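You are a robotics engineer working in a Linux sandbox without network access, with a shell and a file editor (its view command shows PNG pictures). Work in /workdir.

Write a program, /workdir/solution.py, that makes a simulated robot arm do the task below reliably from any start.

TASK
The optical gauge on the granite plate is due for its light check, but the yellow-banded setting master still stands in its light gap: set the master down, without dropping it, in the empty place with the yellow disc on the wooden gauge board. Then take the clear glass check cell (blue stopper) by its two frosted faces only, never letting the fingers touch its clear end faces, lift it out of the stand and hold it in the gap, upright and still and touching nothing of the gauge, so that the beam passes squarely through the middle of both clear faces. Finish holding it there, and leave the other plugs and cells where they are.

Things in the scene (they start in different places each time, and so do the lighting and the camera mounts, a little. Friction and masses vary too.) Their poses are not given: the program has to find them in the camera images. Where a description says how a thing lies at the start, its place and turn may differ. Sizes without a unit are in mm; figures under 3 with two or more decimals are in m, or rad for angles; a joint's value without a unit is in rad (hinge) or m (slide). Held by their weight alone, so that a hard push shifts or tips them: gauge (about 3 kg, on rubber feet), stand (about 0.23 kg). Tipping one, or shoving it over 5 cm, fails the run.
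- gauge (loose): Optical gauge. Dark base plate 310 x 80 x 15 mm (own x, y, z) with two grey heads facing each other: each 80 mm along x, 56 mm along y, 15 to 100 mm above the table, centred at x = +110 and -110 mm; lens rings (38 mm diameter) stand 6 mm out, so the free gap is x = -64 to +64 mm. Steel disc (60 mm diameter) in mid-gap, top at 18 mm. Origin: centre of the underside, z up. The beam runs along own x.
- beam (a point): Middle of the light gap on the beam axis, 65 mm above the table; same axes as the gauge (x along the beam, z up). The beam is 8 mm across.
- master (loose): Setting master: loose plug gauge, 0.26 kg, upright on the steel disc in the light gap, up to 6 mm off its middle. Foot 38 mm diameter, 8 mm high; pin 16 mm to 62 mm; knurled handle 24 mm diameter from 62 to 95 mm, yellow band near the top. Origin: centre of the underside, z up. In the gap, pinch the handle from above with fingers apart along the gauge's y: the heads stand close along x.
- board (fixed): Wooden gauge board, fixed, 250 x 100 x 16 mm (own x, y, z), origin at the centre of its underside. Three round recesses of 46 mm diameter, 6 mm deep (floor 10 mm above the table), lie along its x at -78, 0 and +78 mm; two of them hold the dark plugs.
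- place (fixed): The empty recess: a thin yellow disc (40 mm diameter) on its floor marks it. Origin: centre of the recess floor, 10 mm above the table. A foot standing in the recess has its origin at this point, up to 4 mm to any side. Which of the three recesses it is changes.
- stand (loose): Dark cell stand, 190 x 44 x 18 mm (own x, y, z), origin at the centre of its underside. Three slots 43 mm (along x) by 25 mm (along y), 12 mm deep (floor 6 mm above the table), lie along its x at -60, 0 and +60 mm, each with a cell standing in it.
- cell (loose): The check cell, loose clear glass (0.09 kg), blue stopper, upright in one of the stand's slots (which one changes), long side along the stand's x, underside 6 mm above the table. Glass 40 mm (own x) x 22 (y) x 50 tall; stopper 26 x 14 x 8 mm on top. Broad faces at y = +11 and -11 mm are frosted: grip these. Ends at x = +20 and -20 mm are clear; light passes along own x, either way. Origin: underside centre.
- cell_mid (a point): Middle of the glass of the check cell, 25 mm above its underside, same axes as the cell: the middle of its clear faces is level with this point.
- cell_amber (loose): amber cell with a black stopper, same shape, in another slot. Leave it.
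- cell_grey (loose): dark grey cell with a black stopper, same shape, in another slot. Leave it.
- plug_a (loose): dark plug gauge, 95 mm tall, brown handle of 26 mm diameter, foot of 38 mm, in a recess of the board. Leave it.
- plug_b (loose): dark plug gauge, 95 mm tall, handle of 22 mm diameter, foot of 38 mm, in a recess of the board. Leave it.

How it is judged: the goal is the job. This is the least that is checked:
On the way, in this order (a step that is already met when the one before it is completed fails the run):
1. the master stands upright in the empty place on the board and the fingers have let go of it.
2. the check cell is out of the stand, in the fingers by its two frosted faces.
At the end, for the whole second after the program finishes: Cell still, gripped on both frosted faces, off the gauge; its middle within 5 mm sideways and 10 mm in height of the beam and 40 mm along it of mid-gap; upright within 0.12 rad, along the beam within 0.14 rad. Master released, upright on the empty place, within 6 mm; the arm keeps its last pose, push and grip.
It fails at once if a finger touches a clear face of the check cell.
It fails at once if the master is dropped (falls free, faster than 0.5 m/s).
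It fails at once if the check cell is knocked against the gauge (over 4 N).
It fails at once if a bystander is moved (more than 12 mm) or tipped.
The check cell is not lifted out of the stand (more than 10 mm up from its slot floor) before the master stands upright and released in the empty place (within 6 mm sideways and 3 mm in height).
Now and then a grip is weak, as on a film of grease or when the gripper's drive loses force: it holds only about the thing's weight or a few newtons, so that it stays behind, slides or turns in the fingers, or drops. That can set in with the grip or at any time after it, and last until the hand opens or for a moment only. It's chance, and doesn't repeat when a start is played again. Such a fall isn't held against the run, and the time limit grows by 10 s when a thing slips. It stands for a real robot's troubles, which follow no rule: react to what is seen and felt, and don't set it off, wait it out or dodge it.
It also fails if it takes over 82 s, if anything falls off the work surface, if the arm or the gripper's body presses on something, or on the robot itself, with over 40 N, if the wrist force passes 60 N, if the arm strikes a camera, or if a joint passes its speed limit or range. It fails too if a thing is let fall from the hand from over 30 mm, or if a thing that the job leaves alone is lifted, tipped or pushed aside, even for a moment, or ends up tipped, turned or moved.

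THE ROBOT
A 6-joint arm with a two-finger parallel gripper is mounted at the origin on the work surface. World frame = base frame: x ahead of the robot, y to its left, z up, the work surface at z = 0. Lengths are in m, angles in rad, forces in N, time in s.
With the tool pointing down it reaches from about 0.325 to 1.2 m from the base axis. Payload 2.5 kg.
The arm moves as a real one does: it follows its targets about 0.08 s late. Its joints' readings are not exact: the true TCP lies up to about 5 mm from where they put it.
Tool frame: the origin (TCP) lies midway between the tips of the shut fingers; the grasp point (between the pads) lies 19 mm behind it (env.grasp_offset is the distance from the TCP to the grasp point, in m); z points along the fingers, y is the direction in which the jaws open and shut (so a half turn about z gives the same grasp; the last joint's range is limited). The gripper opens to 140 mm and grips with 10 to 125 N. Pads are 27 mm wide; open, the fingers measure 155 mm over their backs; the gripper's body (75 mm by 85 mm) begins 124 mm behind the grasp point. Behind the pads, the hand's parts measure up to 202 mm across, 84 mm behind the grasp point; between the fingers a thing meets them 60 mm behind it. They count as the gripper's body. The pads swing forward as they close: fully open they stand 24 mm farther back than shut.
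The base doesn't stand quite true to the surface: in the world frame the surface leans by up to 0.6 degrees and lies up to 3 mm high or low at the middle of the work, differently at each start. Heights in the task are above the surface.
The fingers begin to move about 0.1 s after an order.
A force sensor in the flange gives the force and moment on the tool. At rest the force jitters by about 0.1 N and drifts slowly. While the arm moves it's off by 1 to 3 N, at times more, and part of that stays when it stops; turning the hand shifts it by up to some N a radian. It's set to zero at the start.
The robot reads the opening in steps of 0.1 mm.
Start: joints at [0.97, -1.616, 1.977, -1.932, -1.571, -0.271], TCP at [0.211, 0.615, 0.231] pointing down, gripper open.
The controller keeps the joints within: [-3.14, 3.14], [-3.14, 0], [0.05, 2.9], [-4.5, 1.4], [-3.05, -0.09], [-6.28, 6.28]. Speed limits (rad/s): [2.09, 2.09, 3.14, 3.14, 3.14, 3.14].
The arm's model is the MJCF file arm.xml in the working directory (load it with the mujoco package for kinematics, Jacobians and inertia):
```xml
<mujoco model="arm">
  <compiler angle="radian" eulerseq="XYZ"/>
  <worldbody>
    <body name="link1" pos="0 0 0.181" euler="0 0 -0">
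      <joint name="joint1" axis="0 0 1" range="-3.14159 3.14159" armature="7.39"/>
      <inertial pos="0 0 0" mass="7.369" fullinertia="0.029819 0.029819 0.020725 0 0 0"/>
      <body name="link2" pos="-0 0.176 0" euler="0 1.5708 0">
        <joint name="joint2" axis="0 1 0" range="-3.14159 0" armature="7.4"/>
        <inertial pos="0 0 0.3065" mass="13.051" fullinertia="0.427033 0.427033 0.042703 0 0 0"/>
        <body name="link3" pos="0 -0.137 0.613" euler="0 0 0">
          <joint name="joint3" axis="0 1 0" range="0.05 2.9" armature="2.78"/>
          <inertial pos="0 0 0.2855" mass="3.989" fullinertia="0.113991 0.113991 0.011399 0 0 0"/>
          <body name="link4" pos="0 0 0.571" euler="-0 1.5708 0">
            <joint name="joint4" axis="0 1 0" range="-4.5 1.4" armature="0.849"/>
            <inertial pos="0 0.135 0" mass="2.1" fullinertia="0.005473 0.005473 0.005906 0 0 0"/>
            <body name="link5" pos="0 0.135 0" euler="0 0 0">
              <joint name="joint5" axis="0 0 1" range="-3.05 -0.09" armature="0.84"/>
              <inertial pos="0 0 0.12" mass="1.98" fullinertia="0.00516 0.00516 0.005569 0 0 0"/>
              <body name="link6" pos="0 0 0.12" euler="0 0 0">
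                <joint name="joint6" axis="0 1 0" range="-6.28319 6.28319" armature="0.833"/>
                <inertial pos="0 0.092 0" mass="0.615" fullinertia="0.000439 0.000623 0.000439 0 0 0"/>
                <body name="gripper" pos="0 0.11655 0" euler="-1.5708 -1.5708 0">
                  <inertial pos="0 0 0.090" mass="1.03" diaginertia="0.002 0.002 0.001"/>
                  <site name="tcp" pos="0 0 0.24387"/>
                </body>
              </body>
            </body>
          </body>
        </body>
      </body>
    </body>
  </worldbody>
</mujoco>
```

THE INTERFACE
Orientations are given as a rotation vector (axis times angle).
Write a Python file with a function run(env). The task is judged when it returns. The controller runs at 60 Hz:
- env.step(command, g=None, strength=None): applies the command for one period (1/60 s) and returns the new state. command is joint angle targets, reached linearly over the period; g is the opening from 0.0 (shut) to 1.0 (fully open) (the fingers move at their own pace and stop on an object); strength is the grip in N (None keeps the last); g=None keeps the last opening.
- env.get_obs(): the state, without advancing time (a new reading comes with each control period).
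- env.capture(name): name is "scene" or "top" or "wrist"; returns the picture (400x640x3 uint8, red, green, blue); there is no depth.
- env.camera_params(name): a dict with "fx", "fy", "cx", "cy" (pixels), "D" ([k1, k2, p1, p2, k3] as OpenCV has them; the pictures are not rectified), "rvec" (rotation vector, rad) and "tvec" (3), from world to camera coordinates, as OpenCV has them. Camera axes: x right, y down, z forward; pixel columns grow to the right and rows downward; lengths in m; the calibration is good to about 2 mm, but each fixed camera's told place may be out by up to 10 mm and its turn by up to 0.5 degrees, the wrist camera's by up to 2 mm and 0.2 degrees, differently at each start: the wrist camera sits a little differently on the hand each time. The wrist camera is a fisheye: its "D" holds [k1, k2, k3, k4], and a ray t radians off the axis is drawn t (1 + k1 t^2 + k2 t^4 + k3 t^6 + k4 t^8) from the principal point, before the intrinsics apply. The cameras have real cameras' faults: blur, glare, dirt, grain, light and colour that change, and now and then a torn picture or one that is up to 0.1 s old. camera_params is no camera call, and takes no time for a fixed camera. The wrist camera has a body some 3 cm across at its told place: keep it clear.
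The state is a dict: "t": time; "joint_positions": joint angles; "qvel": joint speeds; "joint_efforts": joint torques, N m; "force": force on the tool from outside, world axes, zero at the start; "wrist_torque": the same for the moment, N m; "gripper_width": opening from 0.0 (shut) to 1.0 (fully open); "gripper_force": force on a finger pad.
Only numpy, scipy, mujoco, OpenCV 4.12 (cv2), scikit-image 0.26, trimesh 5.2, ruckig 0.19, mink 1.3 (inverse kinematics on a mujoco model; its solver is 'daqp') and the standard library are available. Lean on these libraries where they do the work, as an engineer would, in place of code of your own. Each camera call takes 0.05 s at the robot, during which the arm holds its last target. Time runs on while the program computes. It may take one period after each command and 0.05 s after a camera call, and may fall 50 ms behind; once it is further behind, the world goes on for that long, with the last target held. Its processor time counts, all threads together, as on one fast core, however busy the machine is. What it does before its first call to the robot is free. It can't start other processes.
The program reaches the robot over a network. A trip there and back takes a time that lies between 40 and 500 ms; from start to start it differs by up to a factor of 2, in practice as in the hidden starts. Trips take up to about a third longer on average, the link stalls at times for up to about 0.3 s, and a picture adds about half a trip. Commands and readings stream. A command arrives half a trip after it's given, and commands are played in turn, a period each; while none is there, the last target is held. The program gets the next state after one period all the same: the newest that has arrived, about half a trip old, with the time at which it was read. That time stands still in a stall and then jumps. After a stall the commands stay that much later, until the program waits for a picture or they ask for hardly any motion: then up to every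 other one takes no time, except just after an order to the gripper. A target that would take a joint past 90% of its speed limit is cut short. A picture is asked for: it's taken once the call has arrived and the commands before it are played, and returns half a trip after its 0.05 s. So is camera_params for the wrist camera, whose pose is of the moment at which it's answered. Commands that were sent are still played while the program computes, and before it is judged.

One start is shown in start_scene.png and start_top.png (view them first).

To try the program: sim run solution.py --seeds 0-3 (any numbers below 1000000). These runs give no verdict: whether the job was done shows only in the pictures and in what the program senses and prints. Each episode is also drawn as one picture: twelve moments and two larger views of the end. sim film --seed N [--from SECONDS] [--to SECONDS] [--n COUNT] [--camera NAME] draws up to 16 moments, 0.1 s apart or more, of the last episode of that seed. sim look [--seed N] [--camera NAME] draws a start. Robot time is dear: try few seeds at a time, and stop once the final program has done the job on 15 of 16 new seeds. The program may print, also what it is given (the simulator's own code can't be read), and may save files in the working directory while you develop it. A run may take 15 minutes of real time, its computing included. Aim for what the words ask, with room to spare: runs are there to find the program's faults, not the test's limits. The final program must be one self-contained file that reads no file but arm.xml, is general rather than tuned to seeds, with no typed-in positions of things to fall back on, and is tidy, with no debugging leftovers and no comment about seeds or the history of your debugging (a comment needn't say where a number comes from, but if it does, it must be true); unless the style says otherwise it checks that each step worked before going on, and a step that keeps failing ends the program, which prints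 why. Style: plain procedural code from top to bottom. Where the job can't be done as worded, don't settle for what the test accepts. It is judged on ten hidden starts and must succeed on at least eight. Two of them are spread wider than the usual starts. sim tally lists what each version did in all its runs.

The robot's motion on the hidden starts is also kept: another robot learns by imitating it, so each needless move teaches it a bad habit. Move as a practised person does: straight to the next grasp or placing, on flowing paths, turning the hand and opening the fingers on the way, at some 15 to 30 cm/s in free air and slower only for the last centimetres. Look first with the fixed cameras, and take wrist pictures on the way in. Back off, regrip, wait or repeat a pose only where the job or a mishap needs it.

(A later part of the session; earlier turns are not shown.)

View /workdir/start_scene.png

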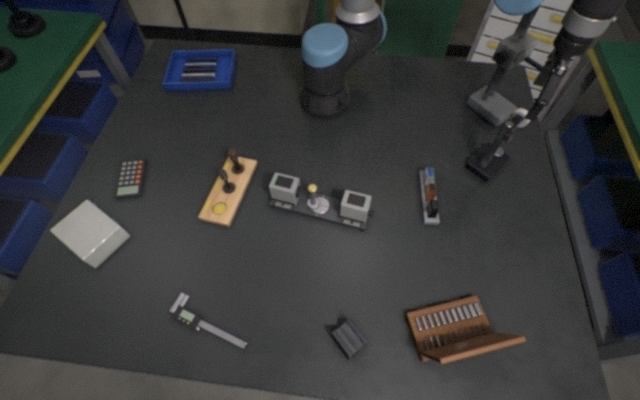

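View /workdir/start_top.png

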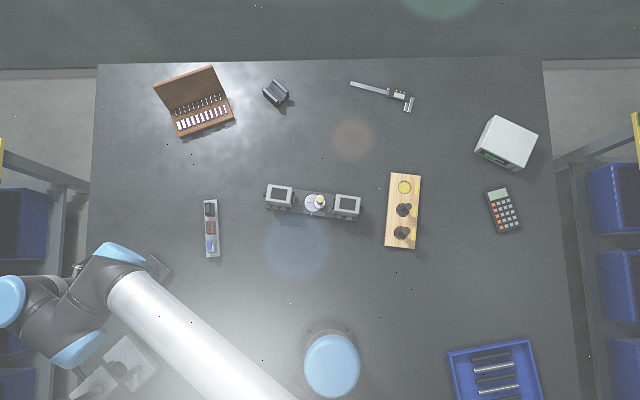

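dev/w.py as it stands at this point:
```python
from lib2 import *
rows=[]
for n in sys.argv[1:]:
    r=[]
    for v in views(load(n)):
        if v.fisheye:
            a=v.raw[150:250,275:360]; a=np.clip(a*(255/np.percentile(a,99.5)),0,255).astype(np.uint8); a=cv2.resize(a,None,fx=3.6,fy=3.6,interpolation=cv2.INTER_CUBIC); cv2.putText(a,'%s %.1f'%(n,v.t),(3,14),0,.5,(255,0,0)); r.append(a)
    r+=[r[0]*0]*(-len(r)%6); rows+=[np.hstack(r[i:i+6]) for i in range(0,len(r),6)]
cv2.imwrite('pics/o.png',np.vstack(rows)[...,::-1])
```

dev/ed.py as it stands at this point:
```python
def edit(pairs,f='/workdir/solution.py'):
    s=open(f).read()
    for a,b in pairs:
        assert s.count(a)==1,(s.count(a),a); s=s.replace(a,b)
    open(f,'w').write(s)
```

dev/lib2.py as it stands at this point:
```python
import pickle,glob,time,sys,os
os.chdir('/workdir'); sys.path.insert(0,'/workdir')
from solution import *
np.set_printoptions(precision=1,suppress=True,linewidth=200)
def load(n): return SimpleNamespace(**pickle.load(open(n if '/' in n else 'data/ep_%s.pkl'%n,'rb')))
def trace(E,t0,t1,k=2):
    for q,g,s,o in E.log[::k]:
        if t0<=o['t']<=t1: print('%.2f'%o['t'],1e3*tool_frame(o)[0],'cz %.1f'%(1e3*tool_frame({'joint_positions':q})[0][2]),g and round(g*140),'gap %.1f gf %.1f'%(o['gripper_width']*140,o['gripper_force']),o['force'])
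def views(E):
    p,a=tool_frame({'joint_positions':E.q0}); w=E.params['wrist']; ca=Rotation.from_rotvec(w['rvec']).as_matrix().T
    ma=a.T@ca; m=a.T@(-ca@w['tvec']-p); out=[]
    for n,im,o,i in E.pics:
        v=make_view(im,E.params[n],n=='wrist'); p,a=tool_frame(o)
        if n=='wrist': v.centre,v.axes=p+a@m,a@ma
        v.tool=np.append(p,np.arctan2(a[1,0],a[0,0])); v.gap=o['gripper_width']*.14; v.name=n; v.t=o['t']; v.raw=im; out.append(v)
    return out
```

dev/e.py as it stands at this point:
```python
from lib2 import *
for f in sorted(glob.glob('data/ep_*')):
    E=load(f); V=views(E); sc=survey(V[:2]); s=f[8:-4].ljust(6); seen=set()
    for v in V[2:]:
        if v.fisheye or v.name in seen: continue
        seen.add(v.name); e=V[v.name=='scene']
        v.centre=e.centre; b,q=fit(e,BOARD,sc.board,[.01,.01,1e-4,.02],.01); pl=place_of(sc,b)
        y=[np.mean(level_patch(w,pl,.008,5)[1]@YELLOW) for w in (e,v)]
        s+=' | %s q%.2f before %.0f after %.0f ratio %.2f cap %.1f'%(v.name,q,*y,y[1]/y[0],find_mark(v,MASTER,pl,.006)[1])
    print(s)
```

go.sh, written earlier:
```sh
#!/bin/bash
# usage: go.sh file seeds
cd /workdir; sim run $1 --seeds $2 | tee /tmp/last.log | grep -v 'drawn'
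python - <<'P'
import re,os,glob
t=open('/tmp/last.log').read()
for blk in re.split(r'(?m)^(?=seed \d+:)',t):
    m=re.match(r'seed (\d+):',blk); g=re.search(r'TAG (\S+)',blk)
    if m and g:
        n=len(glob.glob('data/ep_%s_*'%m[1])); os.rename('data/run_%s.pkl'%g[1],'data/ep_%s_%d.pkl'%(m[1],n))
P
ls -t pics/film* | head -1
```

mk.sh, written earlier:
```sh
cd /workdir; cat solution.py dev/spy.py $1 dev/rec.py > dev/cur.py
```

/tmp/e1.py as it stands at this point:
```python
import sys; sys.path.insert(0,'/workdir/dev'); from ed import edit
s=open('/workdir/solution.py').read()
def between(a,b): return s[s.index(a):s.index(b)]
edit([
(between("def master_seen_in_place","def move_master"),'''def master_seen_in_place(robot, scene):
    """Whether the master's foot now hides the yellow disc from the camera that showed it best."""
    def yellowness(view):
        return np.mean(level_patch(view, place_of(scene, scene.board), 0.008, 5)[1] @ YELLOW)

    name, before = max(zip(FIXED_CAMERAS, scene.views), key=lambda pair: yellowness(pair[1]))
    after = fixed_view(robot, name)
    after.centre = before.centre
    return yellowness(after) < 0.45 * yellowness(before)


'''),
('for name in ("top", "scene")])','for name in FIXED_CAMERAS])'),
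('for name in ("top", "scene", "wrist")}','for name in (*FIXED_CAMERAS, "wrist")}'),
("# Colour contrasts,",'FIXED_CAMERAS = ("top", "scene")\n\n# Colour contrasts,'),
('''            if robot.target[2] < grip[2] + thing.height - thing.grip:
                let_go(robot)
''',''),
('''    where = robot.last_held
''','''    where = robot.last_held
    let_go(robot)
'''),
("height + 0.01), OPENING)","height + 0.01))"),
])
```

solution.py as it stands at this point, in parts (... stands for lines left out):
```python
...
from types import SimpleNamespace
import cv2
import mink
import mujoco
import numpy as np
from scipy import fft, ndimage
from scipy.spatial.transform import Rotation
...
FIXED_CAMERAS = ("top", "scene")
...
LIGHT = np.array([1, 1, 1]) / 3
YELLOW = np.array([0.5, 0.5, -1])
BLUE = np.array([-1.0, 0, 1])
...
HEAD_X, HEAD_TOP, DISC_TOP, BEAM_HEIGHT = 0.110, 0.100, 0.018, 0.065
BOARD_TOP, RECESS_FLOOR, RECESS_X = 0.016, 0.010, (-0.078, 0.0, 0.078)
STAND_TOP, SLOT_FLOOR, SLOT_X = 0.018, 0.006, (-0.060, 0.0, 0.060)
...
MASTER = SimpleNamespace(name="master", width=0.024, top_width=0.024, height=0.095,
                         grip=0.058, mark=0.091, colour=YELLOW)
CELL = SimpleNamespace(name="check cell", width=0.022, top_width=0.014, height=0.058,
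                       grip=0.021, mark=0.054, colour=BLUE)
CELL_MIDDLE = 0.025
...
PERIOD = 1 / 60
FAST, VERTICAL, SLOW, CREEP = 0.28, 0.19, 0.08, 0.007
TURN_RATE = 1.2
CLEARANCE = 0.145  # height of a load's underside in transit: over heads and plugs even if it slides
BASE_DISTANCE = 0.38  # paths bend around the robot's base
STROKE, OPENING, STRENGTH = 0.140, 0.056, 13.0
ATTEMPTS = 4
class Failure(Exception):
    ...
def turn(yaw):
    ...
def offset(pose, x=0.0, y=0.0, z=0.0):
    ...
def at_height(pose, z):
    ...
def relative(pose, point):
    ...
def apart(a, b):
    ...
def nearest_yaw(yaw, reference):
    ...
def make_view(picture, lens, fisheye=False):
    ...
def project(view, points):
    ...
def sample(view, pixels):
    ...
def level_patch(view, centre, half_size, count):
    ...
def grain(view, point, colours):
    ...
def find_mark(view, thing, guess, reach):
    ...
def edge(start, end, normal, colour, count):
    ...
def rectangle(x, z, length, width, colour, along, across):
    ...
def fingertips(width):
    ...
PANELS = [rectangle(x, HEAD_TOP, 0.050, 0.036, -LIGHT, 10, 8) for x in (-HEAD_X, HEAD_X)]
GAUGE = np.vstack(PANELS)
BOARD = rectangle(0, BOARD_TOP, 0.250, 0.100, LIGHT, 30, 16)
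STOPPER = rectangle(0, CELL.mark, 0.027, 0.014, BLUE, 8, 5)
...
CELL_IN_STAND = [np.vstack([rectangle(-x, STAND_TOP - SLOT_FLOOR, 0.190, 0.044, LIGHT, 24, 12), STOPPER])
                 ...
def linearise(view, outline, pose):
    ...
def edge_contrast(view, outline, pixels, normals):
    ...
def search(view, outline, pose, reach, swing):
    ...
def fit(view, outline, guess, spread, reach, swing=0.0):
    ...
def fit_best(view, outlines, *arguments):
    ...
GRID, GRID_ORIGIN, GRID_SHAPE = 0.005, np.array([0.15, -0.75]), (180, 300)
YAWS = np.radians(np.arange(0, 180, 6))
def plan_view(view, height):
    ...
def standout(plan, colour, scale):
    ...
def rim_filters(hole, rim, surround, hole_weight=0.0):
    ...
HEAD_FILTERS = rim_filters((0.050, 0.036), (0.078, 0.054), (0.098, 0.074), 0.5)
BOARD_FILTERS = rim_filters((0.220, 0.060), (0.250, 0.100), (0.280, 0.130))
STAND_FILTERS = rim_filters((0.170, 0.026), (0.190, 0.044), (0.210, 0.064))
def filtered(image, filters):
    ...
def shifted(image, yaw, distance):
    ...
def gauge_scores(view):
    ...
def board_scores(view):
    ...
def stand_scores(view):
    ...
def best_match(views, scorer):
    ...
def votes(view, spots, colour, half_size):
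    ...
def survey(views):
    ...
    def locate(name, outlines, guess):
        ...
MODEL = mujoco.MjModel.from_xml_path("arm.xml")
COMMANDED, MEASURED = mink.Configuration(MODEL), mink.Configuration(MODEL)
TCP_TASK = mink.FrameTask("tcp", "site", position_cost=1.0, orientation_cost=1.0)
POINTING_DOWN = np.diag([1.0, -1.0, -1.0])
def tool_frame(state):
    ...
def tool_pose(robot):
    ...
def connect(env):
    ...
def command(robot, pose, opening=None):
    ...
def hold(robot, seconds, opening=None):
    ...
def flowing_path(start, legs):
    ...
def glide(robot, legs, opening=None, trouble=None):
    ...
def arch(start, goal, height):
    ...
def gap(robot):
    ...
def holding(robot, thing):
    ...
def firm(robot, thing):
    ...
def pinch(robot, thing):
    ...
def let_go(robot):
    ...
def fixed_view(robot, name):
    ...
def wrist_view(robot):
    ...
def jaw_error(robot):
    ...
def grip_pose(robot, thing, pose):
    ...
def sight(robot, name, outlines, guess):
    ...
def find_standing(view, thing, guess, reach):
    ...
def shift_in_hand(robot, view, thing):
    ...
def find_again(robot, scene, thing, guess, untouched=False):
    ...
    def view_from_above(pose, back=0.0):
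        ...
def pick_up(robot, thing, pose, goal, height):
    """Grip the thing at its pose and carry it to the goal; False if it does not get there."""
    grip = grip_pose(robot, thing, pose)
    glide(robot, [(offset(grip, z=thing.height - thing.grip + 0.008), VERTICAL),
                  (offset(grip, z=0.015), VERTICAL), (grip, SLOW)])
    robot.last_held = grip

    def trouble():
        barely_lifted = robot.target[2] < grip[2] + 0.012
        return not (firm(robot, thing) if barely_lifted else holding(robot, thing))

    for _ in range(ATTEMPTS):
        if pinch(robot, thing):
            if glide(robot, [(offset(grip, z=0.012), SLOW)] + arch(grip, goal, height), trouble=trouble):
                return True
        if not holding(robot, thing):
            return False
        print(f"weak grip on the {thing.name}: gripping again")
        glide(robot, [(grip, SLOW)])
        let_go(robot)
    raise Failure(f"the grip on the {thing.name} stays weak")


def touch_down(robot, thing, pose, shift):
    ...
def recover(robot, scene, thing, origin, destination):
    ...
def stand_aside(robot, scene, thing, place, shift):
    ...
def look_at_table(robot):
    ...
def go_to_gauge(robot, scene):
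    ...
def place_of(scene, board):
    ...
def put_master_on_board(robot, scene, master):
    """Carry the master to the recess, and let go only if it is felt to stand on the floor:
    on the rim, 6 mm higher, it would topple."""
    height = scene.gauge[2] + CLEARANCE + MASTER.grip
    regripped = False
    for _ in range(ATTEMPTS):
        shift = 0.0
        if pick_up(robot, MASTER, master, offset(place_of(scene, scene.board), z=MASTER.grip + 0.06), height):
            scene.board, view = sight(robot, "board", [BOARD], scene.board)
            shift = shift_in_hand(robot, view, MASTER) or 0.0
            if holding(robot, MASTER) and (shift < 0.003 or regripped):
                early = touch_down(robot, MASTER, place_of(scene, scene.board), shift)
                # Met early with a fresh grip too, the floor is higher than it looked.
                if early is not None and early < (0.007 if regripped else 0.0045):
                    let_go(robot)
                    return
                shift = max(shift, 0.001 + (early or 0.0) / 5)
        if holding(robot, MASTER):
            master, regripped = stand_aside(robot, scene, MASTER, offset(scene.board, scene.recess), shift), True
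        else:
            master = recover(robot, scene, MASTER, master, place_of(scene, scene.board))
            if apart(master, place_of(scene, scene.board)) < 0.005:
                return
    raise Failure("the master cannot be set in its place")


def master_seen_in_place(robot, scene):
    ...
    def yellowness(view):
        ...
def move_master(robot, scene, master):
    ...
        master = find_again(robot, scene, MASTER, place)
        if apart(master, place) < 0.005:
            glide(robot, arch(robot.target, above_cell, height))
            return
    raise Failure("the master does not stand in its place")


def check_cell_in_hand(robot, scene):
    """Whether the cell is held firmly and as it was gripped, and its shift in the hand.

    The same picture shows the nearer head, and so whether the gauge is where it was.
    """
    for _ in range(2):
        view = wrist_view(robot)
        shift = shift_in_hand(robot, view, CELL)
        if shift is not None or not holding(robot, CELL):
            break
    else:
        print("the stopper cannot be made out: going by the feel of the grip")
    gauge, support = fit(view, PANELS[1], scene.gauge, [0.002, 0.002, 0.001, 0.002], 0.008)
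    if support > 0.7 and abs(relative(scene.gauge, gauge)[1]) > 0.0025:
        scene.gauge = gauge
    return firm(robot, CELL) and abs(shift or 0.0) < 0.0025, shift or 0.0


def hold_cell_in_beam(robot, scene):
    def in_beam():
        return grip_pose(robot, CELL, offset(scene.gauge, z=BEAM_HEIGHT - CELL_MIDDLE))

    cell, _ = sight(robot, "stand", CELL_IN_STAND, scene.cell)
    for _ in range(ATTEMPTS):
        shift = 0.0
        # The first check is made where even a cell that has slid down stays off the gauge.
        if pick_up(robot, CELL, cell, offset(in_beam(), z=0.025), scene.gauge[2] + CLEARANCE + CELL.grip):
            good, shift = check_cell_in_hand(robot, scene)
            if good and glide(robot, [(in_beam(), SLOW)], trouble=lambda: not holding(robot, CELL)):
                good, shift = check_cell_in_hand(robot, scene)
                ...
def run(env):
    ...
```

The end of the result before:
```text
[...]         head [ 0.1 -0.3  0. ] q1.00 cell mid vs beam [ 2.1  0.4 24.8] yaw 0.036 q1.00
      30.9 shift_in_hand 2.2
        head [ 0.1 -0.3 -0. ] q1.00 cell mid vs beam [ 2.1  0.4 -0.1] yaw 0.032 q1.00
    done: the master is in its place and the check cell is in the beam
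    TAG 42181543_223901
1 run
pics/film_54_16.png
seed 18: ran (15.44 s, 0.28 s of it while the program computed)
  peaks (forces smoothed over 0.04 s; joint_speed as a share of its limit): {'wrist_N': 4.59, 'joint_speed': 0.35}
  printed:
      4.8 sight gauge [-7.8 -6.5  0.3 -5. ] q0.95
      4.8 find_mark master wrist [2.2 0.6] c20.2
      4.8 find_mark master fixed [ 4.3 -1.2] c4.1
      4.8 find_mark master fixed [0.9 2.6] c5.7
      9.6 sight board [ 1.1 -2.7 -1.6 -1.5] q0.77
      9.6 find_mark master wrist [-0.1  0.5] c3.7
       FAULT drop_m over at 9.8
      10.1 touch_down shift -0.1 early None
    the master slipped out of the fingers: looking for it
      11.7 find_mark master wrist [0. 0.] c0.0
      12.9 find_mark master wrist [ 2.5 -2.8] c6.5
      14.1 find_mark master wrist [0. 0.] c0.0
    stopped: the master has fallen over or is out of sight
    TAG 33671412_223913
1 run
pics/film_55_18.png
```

```bash
cd /workdir; python dev/w.py 16_2 18_0
```

View /workdir/pics/o.png

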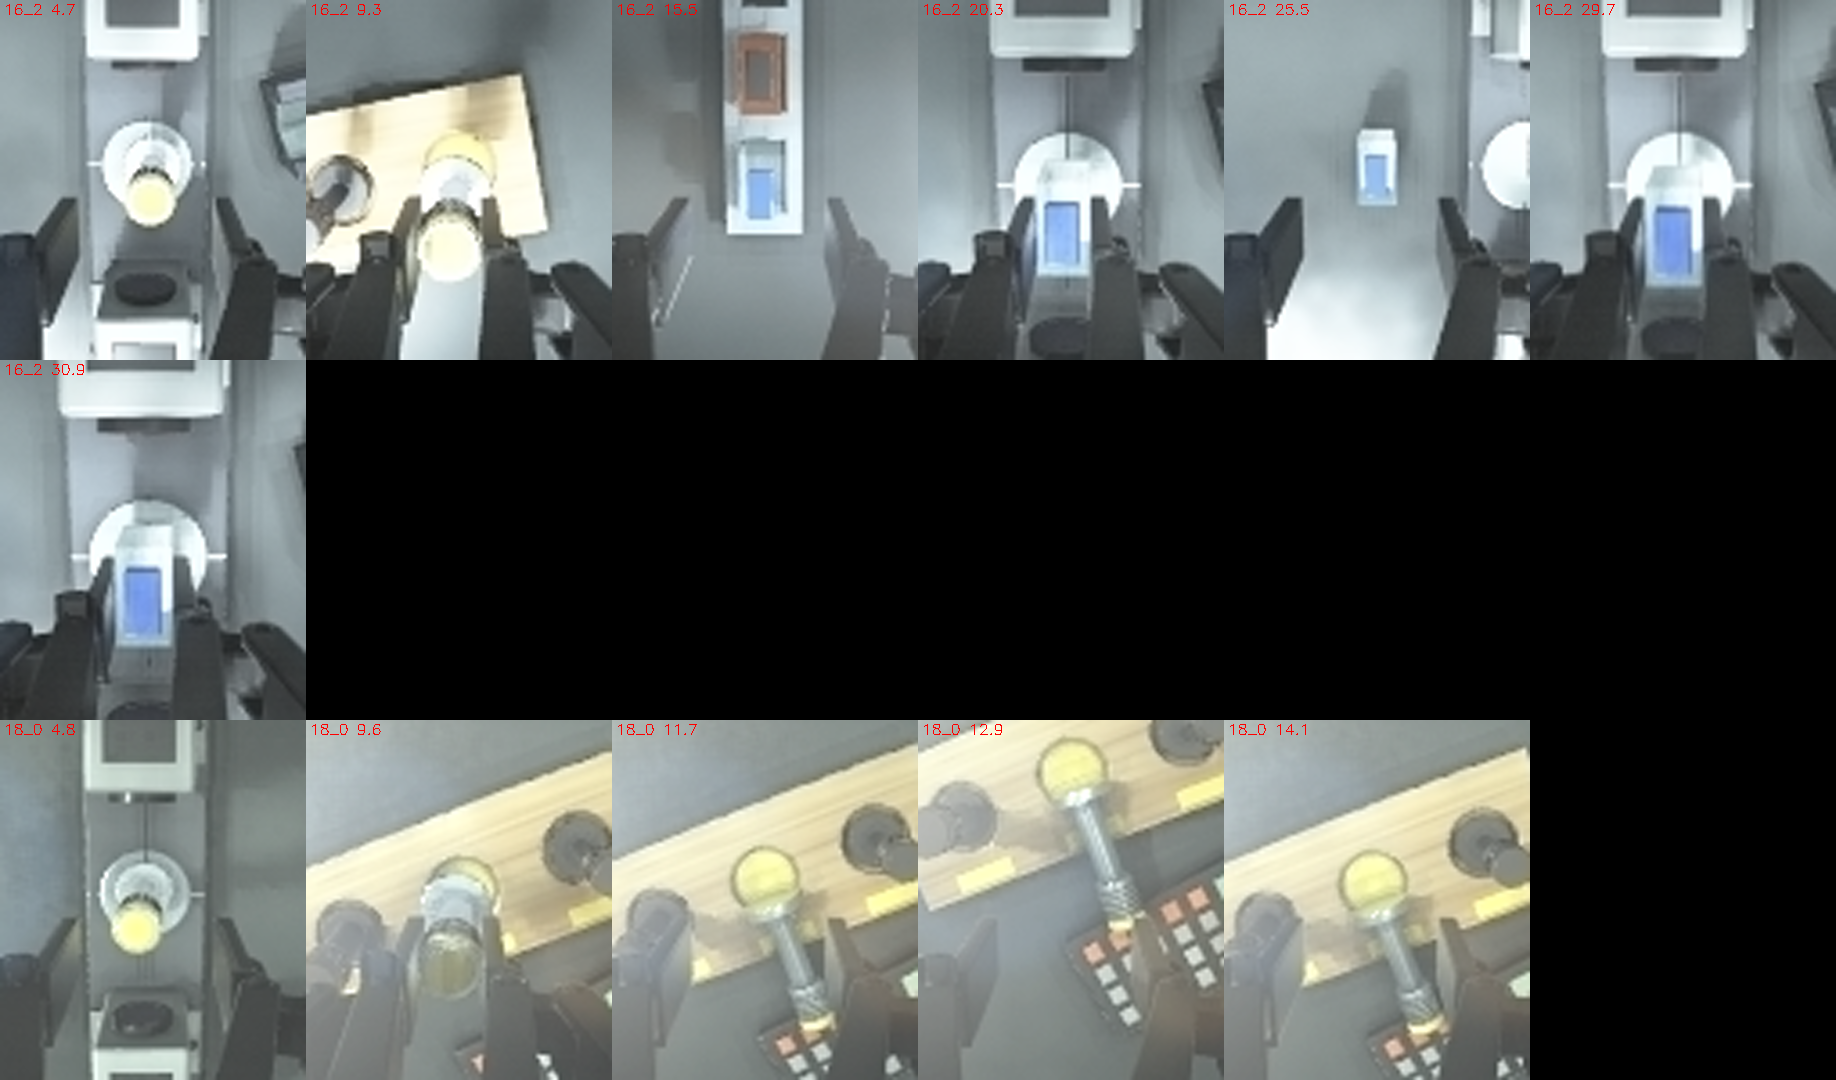

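```bash
cd /workdir; cat > /tmp/e1.py <<'E'
import sys; sys.path.insert(0,'/workdir/dev'); from ed import edit
edit([
("def check_cell_in_hand(robot, scene):","def check_cell_in_hand(robot, scene, tolerance):"),
("abs(shift or 0.0) < 0.0025,","abs(shift or 0.0) < tolerance,"),
('''    for _ in range(ATTEMPTS):
        shift = 0.0
        # The first check''','''    # A shift that comes back with each fresh grip is more likely the camera's error than a slip.
    for tolerance in np.linspace(0.0025, 0.0035, ATTEMPTS):
        shift = 0.0
        # The first check'''),
('''            good, shift = check_cell_in_hand(robot, scene)
            if good and''','''            good, shift = check_cell_in_hand(robot, scene, tolerance)
            if good and'''),
("check_cell_in_hand(robot, scene)\n","check_cell_in_hand(robot, scene, tolerance)\n"),
])
E
python /tmp/e1.py; bash dev/mk.sh; dev/go.sh dev/cur.py 100-111 | grep -v -e TAG -e 'printed' -e 'master fixed' | sed 's/peaks.*limit)://'
```

```text
seed 100: ran (22.71 s, 0.32 s of it while the program computed)
   {'wrist_N': 13.65, 'joint_speed': 0.48}
      4.4 sight gauge [-1.   8.2 -2.9 -8.4] q1.00
      4.4 find_mark master wrist [3.2 0.1] c13.4
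      9.1 sight board [ 0.4  3.   0.9 -5.3] q0.81
      9.1 find_mark master wrist [-0.3  1. ] c11.9
      10.9 touch_down shift -0.3 early -0.8
      15.3 sight stand [ 0.6  1.  -1.4 -2.8] q0.99
      20.1 shift_in_hand -0.3
        head [ 0.1  0.  -0.2] q1.00 cell mid vs beam [-0.5  0.1 25. ] yaw 0.004 q0.96
      21.3 shift_in_hand -0.3
        head [ 0.1  0.1 -0.3] q1.00 cell mid vs beam [-0.3  0.2  0.2] yaw 0.008 q1.00
    done: the master is in its place and the check cell is in the beam
seed 101: ran (24.25 s, 0.28 s of it while the program computed)
   {'wrist_N': 17.16, 'joint_speed': 0.52}
      4.5 sight gauge [-5.7 -1.3 -2.3 -5.9] q1.00
      4.5 find_mark master wrist [-18.7  -3.7] c9.3
      9.3 sight board [-1.3  2.5 -0.  -6. ] q0.75
      9.3 find_mark master wrist [-2.1 -0.9] c10.3
      10.9 touch_down shift -2.1 early 0.3
      15.2 sight stand [  0.5   1.4  -1.5 -14. ] q0.95
    weak grip on the check cell: gripping again
      21.7 shift_in_hand -0.5
        head [ 0.3 -0.1 -0. ] q1.00 cell mid vs beam [-0.8  0.  25. ] yaw 0.070 q1.00
      22.9 shift_in_hand -0.6
        head [ 0.2 -0.1  0. ] q1.00 cell mid vs beam [-0.9 -0.1 -0.1] yaw 0.073 q1.00
    done: the master is in its place and the check cell is in the beam
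seed 102: ran (21.79 s, 0.28 s of it while the program computed)
   {'wrist_N': 12.75, 'joint_speed': 0.53}
      4.0 sight gauge [ -7.1  -3.5  -5.5 -11.6] q0.88
      4.0 find_mark master wrist [0.8 0.1] c13.6
      8.7 sight board [-1.9  0.8 -2.1 -5.4] q0.80
      8.7 find_mark master wrist [-0.6  0.5] c5.9
      10.4 touch_down shift -0.6 early -0.3
      14.6 sight stand [ 2.7 -2.6  0.5 -7.2] q1.00
      19.2 shift_in_hand -0.8
        head [-0.  -0.1  0.2] q1.00 cell mid vs beam [-0.7  0.4 24.7] yaw 0.036 q1.00
      20.4 shift_in_hand -0.7
        head [ 0.  -0.2  0.2] q1.00 cell mid vs beam [-0.8  0.5 -0.3] yaw 0.035 q1.00
    done: the master is in its place and the check cell is in the beam
seed 103: ran (22.85 s, 0.31 s of it while the program computed)
   {'wrist_N': 17.45, 'joint_speed': 0.32}
      4.5 sight gauge [-3.8 -5.3 -4.9 -7.1] q1.00
      4.5 find_mark master wrist [ 1.8 -2.7] c16.4
      9.5 sight board [ 0.2 -1.6 -0.8 -8.5] q0.84
      9.5 find_mark master wrist [ 2.  -0.4] c14.5
      11.3 touch_down shift 2.0 early 3.9
      15.5 sight stand [ 0.2  0.3  1.6 -8.6] q0.94
      20.3 shift_in_hand -0.2
        head [-0.  -0.4  0.2] q1.00 cell mid vs beam [-0.2  0.7 24.7] yaw -0.005 q1.00
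      21.5 shift_in_hand -0.4
        head [ 0.2 -0.4  0.3] q1.00 cell mid vs beam [-0.4  0.7 -0.4] yaw -0.002 q1.00
    done: the master is in its place and the check cell is in the beam
seed 104: ran (21.71 s, 0.28 s of it while the program computed)
   {'wrist_N': 13.75, 'joint_speed': 0.56}
      4.0 sight gauge [-0.3 -3.  -4.4 -4.2] q0.77
      4.0 find_mark master wrist [22.5 -5. ] c5.4
      8.5 sight board [-0.7  0.7  2.1 -9.1] q0.73
      8.5 find_mark master wrist [ 7.2 -1. ] c3.2
      10.7 touch_down shift 0.0 early -4.0
      14.6 sight stand [ 1.1  0.9  3.5 -7.9] q0.94
      19.2 shift_in_hand -0.0
        head [-0.1 -0.4  0.2] q1.00 cell mid vs beam [ 0.   0.3 24.6] yaw 0.044 q1.00
      20.4 shift_in_hand -0.0
        head [-0.1 -0.5  0.4] q1.00 cell mid vs beam [ 0.1  0.3 -0.5] yaw 0.046 q1.00
    done: the master is in its place and the check cell is in the beam
seed 105: ran (22.37 s, 0.33 s of it while the program computed)
   {'wrist_N': 10.26, 'joint_speed': 0.26}
      4.3 sight gauge [-3.8 -4.5  0.3 -2.4] q0.87
      4.3 find_mark master wrist [-4.6 -3.8] c10.0
      9.2 sight board [ 1.4  1.1 -0.9 -0.1] q0.85
      9.2 find_mark master wrist [-0. -1.] c12.9
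      10.6 touch_down shift -0.0 early 1.8
      15.1 sight stand [-2.  -3.5 -0.3  1.2] q0.88
      19.8 shift_in_hand -1.0
        head [ 0.2 -0.  -0.1] q0.98 cell mid vs beam [-1.1 -0.3 24.9] yaw -0.005 q1.00
      21.0 shift_in_hand -1.0
        head [ 0.1 -0.5 -0.2] q0.86 cell mid vs beam [-1.1  0.1  0.1] yaw -0.004 q1.00
    done: the master is in its place and the check cell is in the beam
seed 106: ran (22.53 s, 0.25 s of it while the program computed)
   {'wrist_N': 20.37, 'joint_speed': 0.35}
      4.4 sight gauge [-2.2  6.  -2.  -9.3] q1.00
      4.4 find_mark master wrist [ 2.4 -3.8] c11.6
      8.9 sight board [-0.1  1.1 -1.4 -0.2] q0.83
      8.9 find_mark master wrist [-1.1  0.5] c18.3
      10.9 touch_down shift -1.1 early -1.3
      15.3 sight stand [ 0.1 -3.8  1.8 -7.3] q0.95
      20.0 shift_in_hand -0.9
        head [ 0.  -0.7 -0. ] q1.00 cell mid vs beam [-0.9  0.6 24.9] yaw 0.036 q1.00
      21.2 shift_in_hand -0.9
        head [ 0.2 -0.7  0.1] q1.00 cell mid vs beam [-1.1  0.7 -0.1] yaw 0.030 q1.00
    done: the master is in its place and the check cell is in the beam
seed 107: ran (21.35 s, 0.28 s of it while the program computed)
   {'wrist_N': 15.3, 'joint_speed': 0.54}
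      4.4 sight gauge [-7.9  8.2 -2.9 -3.2] q1.00
      4.4 find_mark master wrist [ 1.5 -0.2] c16.9
      9.0 sight board [ 0.   1.5 -1.4 -2.3] q0.81
      9.0 find_mark master wrist [-0.4  0.6] c7.3
      10.2 touch_down shift -0.4 early 2.7
      14.1 sight stand [ 0.2  0.3 -0.5 -1.2] q0.99
      18.7 shift_in_hand -0.4
        head [-0.3 -0.4  0.1] q1.00 cell mid vs beam [-0.   0.4 24.8] yaw 0.015 q0.72
      20.0 shift_in_hand -0.2
        head [-0.3 -0.5  0.1] q1.00 cell mid vs beam [ 0.2  0.4 -0.2] yaw 0.025 q0.56
    done: the master is in its place and the check cell is in the beam
seed 108: ran (22.76 s, 0.26 s of it while the program computed)
   {'wrist_N': 16.15, 'joint_speed': 0.49}
      4.6 sight gauge [ 2.3  3.5 -1.  -3.9] q0.97
      4.6 find_mark master wrist [ 14.9 -10.9] c12.1
      9.3 sight board [ 1.7  2.7 -2.1 -7.4] q0.93
      9.3 find_mark master wrist [-0.6  0.5] c13.3
      11.1 touch_down shift -0.6 early -0.6
      15.4 sight stand [ 0.6 -1.7  1.2 -5.5] q0.94
      20.2 shift_in_hand -1.3
        head [ 0.2 -0.5  0. ] q1.00 cell mid vs beam [-1.5 -0.2 24.9] yaw 0.002 q1.00
      21.4 shift_in_hand -1.2
        head [ 0.4 -0.6  0.1] q1.00 cell mid vs beam [-1.5 -0.2 -0.2] yaw 0.004 q1.00
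    done: the master is in its place and the check cell is in the beam
seed 109: ran (22.83 s, 0.28 s of it while the program computed)
   {'wrist_N': 11.22, 'joint_speed': 0.32}
      4.6 sight gauge [ 0.9  7.7  1.8 -7.4] q1.00
      4.6 find_mark master wrist [ 0.2 -2.3] c7.5
      9.4 sight board [ 0.8  4.8  1.7 -6.6] q0.72
      9.4 find_mark master wrist [-2.5 -0.8] c8.8
      11.1 touch_down shift -2.5 early 0.7
      15.3 sight stand [ -3.1  -0.6  -3.4 -14.8] q1.00
      20.2 shift_in_hand -2.1
        head [-0.3 -0.2 -0. ] q1.00 cell mid vs beam [-1.5  0.1 24.9] yaw 0.095 q0.95
      21.4 shift_in_hand -1.3
        head [-0.3 -0.2 -0.1] q1.00 cell mid vs beam [-0.9  0.3 -0.1] yaw 0.071 q0.95
    done: the master is in its place and the check cell is in the beam
seed 110: ran (23.0 s, 0.27 s of it while the program computed)
   {'wrist_N': 11.72, 'joint_speed': 0.51}
      4.2 sight gauge [ 4.2 -0.8 -1.1 -2.9] q0.57
      4.2 find_mark master wrist [-0.   5.4] c3.0
      8.9 sight board [-0.4  0.2  0.5 -3. ] q0.76
      8.9 find_mark master wrist [ 8.4 -2.1] c1.7
      10.8 touch_down shift 0.0 early -1.9
      15.0 sight stand [ 0.3  1.3  2.  -7.1] q0.99
      19.8 shift_in_hand None
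      20.1 shift_in_hand None
    the stopper cannot be made out: going by the feel of the grip
        head [-0.2 -0.5  0.2] q1.00 cell mid vs beam [ 0.   0.7 24.7] yaw 0.018 q0.53
      21.3 shift_in_hand None
      21.6 shift_in_hand None
    the stopper cannot be made out: going by the feel of the grip
        head [-0.3 -0.5  0.4] q1.00 cell mid vs beam [ 1.1  8.3 -0.5] yaw -0.288 q0.39
    done: the master is in its place and the check cell is in the beam
seed 111: ran (21.9 s, 0.3 s of it while the program computed)
   {'wrist_N': 19.88, 'joint_speed': 0.52}
      4.2 sight gauge [-1.   5.5 -0.2  2.4] q1.00
      4.2 find_mark master wrist [ 2.  -3.3] c13.6
      8.9 sight board [ 0.4  2.6 -0.1 -2.2] q0.84
      8.9 find_mark master wrist [-2.2 -0.8] c11.8
      10.4 touch_down shift -2.2 early 1.4
      14.6 sight stand [-1.1 -0.2 -2.1  6.6] q1.00
      19.4 shift_in_hand -0.4
        head [ 0.  -0.5  0. ] q1.00 cell mid vs beam [-0.4  0.5 24.8] yaw 0.061 q1.00
      20.6 shift_in_hand -0.4
        head [ 0.1 -0.6 -0.1] q1.00 cell mid vs beam [-0.4  0.7  0. ] yaw 0.070 q1.00
    done: the master is in its place and the check cell is in the beam
12 run
pics/film_67_111.png
```

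```bash
cd /workdir; python dev/w.py 103_0 104_0 110_0 109_0 107_0; cd dev; python -c "
from lib2 import *
for n in ('103_0','104_0','110_0','107_0'):
    E=load(n); gf=np.array([o['gripper_force'] for *_,o in E.log]); print(' '.join('%.0f'%x for x in gf[gf>0][::8]))
"
```

View /workdir/pics/o.png

```text
0 13 13 13 13 13 13 13 13 13 13 13 13 13 13 13 13 13 13 13 13 15 15 15 15 15 15 15 15 15 15 15 15 15 15 15 16 15 13 13 13 13 13 13 13 13 13 13 13 13 13 13 13 13 13 13 13 13 13 13 13 13 13 13 13 13 13
0 13 13 13 13 13 13 13 13 13 13 13 13 13 13 13 13 13 13 13 13 13 13 13 13 13 13 13 13 13 13 13 13 13 13 13 13 13 15 13 13 13 13 13 13 13 13 13 13 13 13 13 13 13 13 13 13 13 13 13 13 13 13 13 13 13 13 13
2 13 13 13 13 13 13 13 13 13 13 13 13 13 13 13 13 13 13 13 13 13 13 13 13 13 13 13 13 13 13 13 13 13 13 13 14 14 0 13 13 13 13 13 13 13 13 13 13 13 13 13 13 13 13 13 13 13 13 13 13 13 13 13 13 13 13 13 13
0 13 13 13 13 13 13 13 13 13 13 13 13 13 13 13 13 13 13 13 13 13 13 13 13 13 13 13 13 13 13 14 14 13 13 13 13 13 13 13 13 13 13 13 13 13 13 13 13 13 13 13 13 13 13 13 13 13 13 13 13 13 13
```

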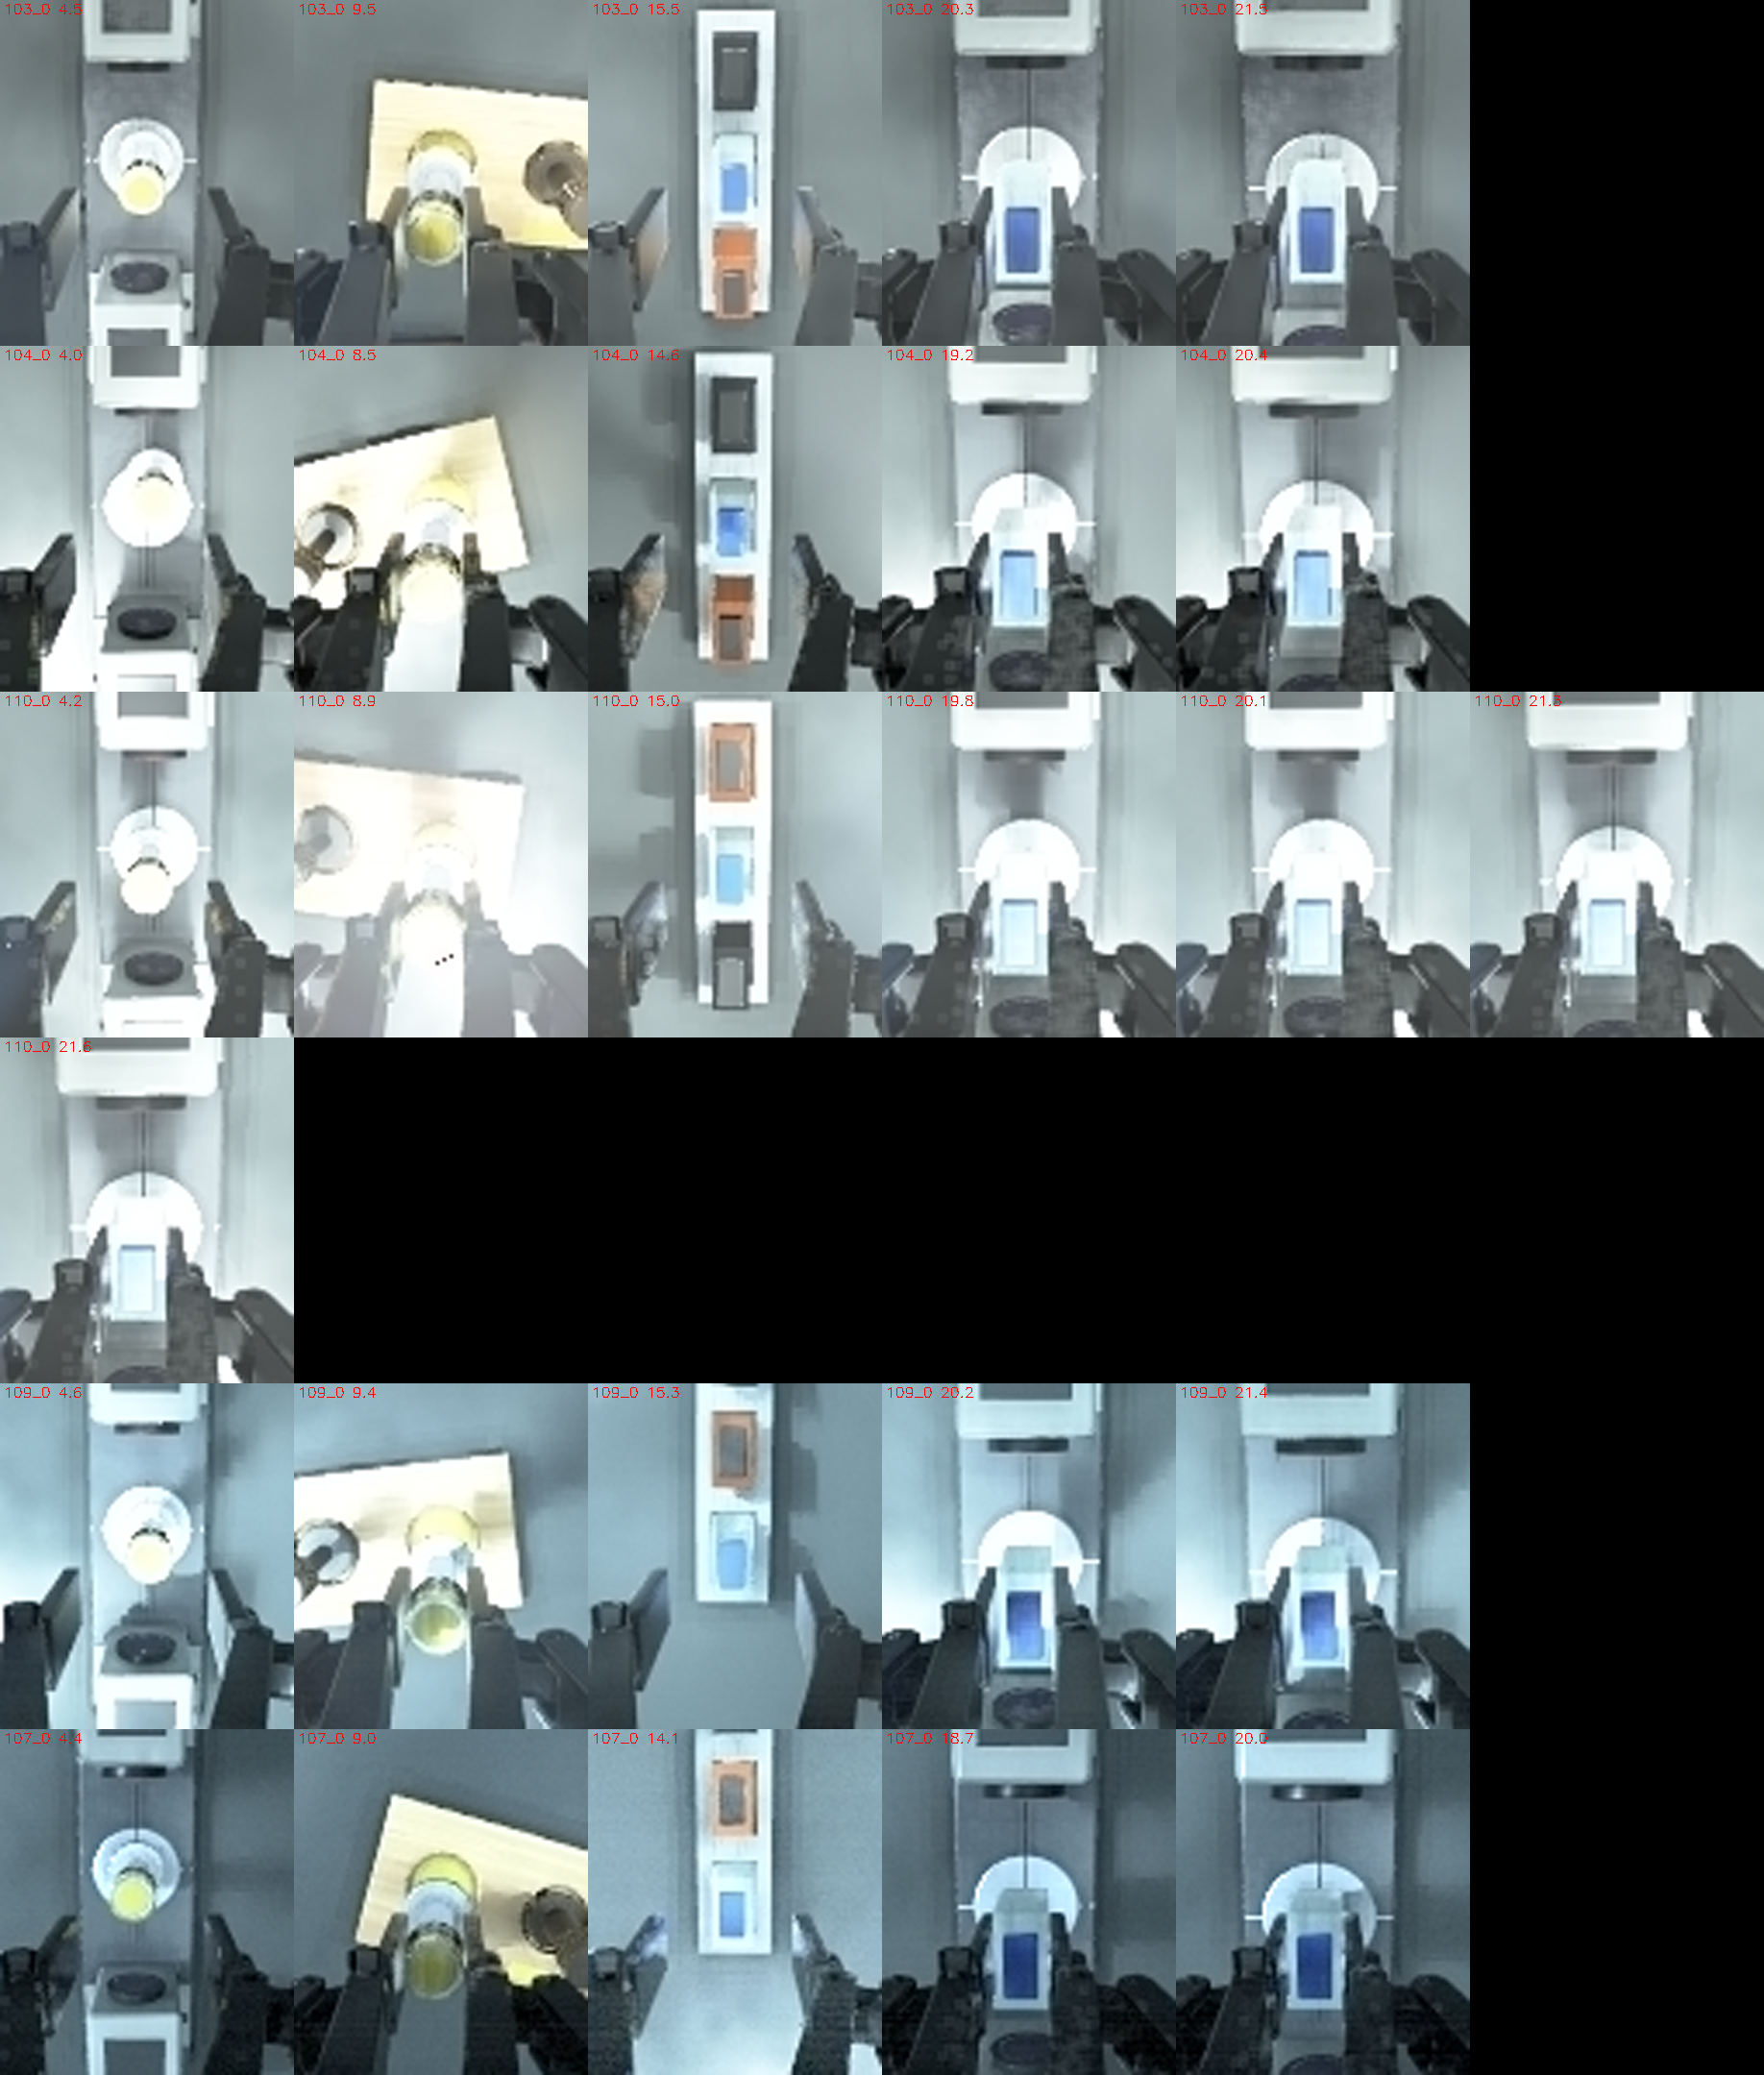

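```bash
cd /workdir; cat > dev/e.py <<'E'
import lib2,solution,inspect
from lib2 import *
E=load('103_0'); gf=np.array([o['gripper_force'] for *_,o in E.log]); T=np.array([o['t'] for *_,o in E.log]); i=np.where((T>6.5)&(T<9.5)&(gf<11))[0]
if len(i): trace(E,T[i[0]]-.05,T[i[-1]]+.1,1)
early={'100_0':-.8,'101_0':.3,'102_0':-.3,'104_0':-4.,'105_0':1.8,'106_0':-1.3,'107_0':2.7,'108_0':-.6,'109_0':.7,'110_0':-1.9,'111_0':1.4,'16_2':-1.4}
src=inspect.getsource(solution.fit); D={n:(load(n),) for n in early}; D={n:(E,[v for v in views(E) if v.fisheye],{k:v for k,v,*_ in E.notes}) for n,(E,) in D.items()}
for B in (1,3,10,30,100):
  for zs in (.004,.002):
    exec(src.replace('+ 30)','+ %g)'%B)); r=[]; gs=[]
    for n,(E,W,N) in D.items():
        true=N['board'][2]+early[n]*1e-3-N['gauge'][2]
        g,_=fit(W[0],GAUGE,at_height(N['gauge'],0),[.02,.02,.004,.05],.004); b,_=fit(W[1],BOARD,at_height(N['board'],g[2]),[.02,.02,zs,.05],.004)
        r.append(1e3*(true-(b[2]-g[2]))); gs.append(true*1e3)
    print(B,zs,np.array(r),'%.2f %.2f'%(np.mean(r),np.std(r)))
print(np.array(gs))
fit=solution.fit
P=[]
for f in sorted(glob.glob('data/ep_*')):
    W=[v for v in views(load(f)) if v.fisheye and .020<v.gap<.0218 and v.t>14]
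    if W and '16_2' not in f: P.append(W[-1])
for k in (0,.5,1,2):
    ol=rectangle(0,CELL.mark,.027,.014,BLUE-k*LIGHT,8,5); r=[]
    for v in P:
        e=offset(v.tool,z=-.021); p,q=fit(v,ol,e,[.02,.02,1e-5,1e-3],.014); r.append([*(1e3*relative(e,p)[:2]),q*100])
    r=np.array(r); print(k,r[:,0],r.mean(0),r.std(0),np.sort(r[:,2])[:4])
E
python dev/e.py
```

```text
1 0.004 [-0.6  1.4 -0.5 -3.9  3.1 -0.7  2.8 -0.   1.9 -0.9  2.5 -0.6] 0.37 1.95
1 0.002 [-0.3  0.9 -1.2 -3.   2.1 -1.5  2.2 -1.   2.2 -1.2  2.   0.2] 0.12 1.68
3 0.004 [-0.6  1.2 -0.5 -4.   2.9 -0.8  2.8 -0.1  1.7 -1.1  2.3 -0.7] 0.28 1.92
3 0.002 [-0.3  0.8 -1.2 -3.   2.1 -1.5  2.2 -1.   2.1 -1.2  1.9  0.1] 0.08 1.67
10 0.004 [-0.7  0.8 -0.4 -4.   2.5 -1.   2.8 -0.3  1.3 -1.4  2.  -1. ] 0.05 1.83
10 0.002 [-0.4  0.6 -1.  -3.1  1.9 -1.6  2.3 -1.1  1.8 -1.4  1.7 -0.2] -0.05 1.63
30 0.004 [-0.8  0.3 -0.3 -4.   1.8 -1.3  2.7 -0.6  0.7 -1.9  1.4 -1.4] -0.29 1.74
30 0.002 [-0.5  0.3 -0.9 -3.3  1.5 -1.7  2.3 -1.2  1.3 -1.7  1.4 -0.6] -0.27 1.58
100 0.004 [-0.9 -0.2 -0.2 -4.   1.1 -1.6  2.6 -1.   0.2 -2.3  0.9 -1.7] -0.59 1.67
100 0.002 [-0.7 -0.1 -0.6 -3.5  1.1 -1.9  2.3 -1.3  0.7 -2.1  0.9 -1.1] -0.52 1.55
[ 0.1  0.3 -2.4 -1.9  0.9 -2.7  1.3 -2.8  2.4 -1.4  1.3  1. ]
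0 [ 0.9  0.8 -0.2 -0.8 -0.8 -0.4 -0.1 -1.  -0.9 -0.2 -1.2 -1.3  0.3 -0.2 -0.6  0.1  0.1  0.4 -1.  -0.2  0.6 -1.4 -1.7  0.3  0.2  0.1  0.1 -1.8  0.3] [-0.3  0.4 94.8] [ 0.7  0.8 12.1] [51.7 60.3 79.8 80.4]
0.5 [ 0.9  0.9  0.6  0.4  0.3 -0.1  0.6 -0.8 -0.4  0.8 -0.8 -1.2  1.1  6.4  0.4  0.2  0.9  1.  -0.6  0.4  1.3 -1.3 -1.5  0.8  0.2  1.   0.5 -0.8  0.8] [ 0.4  0.1 96.7] [ 1.4  2.1 12.6] [32.  84.6 94.6 96.2]
1 [ 0.9  0.9  0.6  0.5  0.5 -0.1  0.8 -0.8 -0.3  0.8 -0.8 -1.1  1.1  6.3  0.5  0.2  1.   1.1 -0.5  0.5  1.3 -1.2 -1.5  0.8  0.2  1.1  0.6 -0.8  0.9] [ 0.5  0.1 96.3] [ 1.4  2.1 12. ] [35.1 84.6 92.3 94. ]
2 [ 0.9  0.9  0.6  0.5  0.5 -0.1  0.8 -0.8 -0.2  0.8 -0.8 -1.1  1.1  6.3  0.5  0.2  1.   1.1 -0.5  0.6  1.3 -1.2 -1.5  0.9  0.2  1.1  0.6 -0.8  0.9] [ 0.5  0.1 93.8] [ 1.4  2.1 13.1] [34.1 76.8 79.3 81.3]
```

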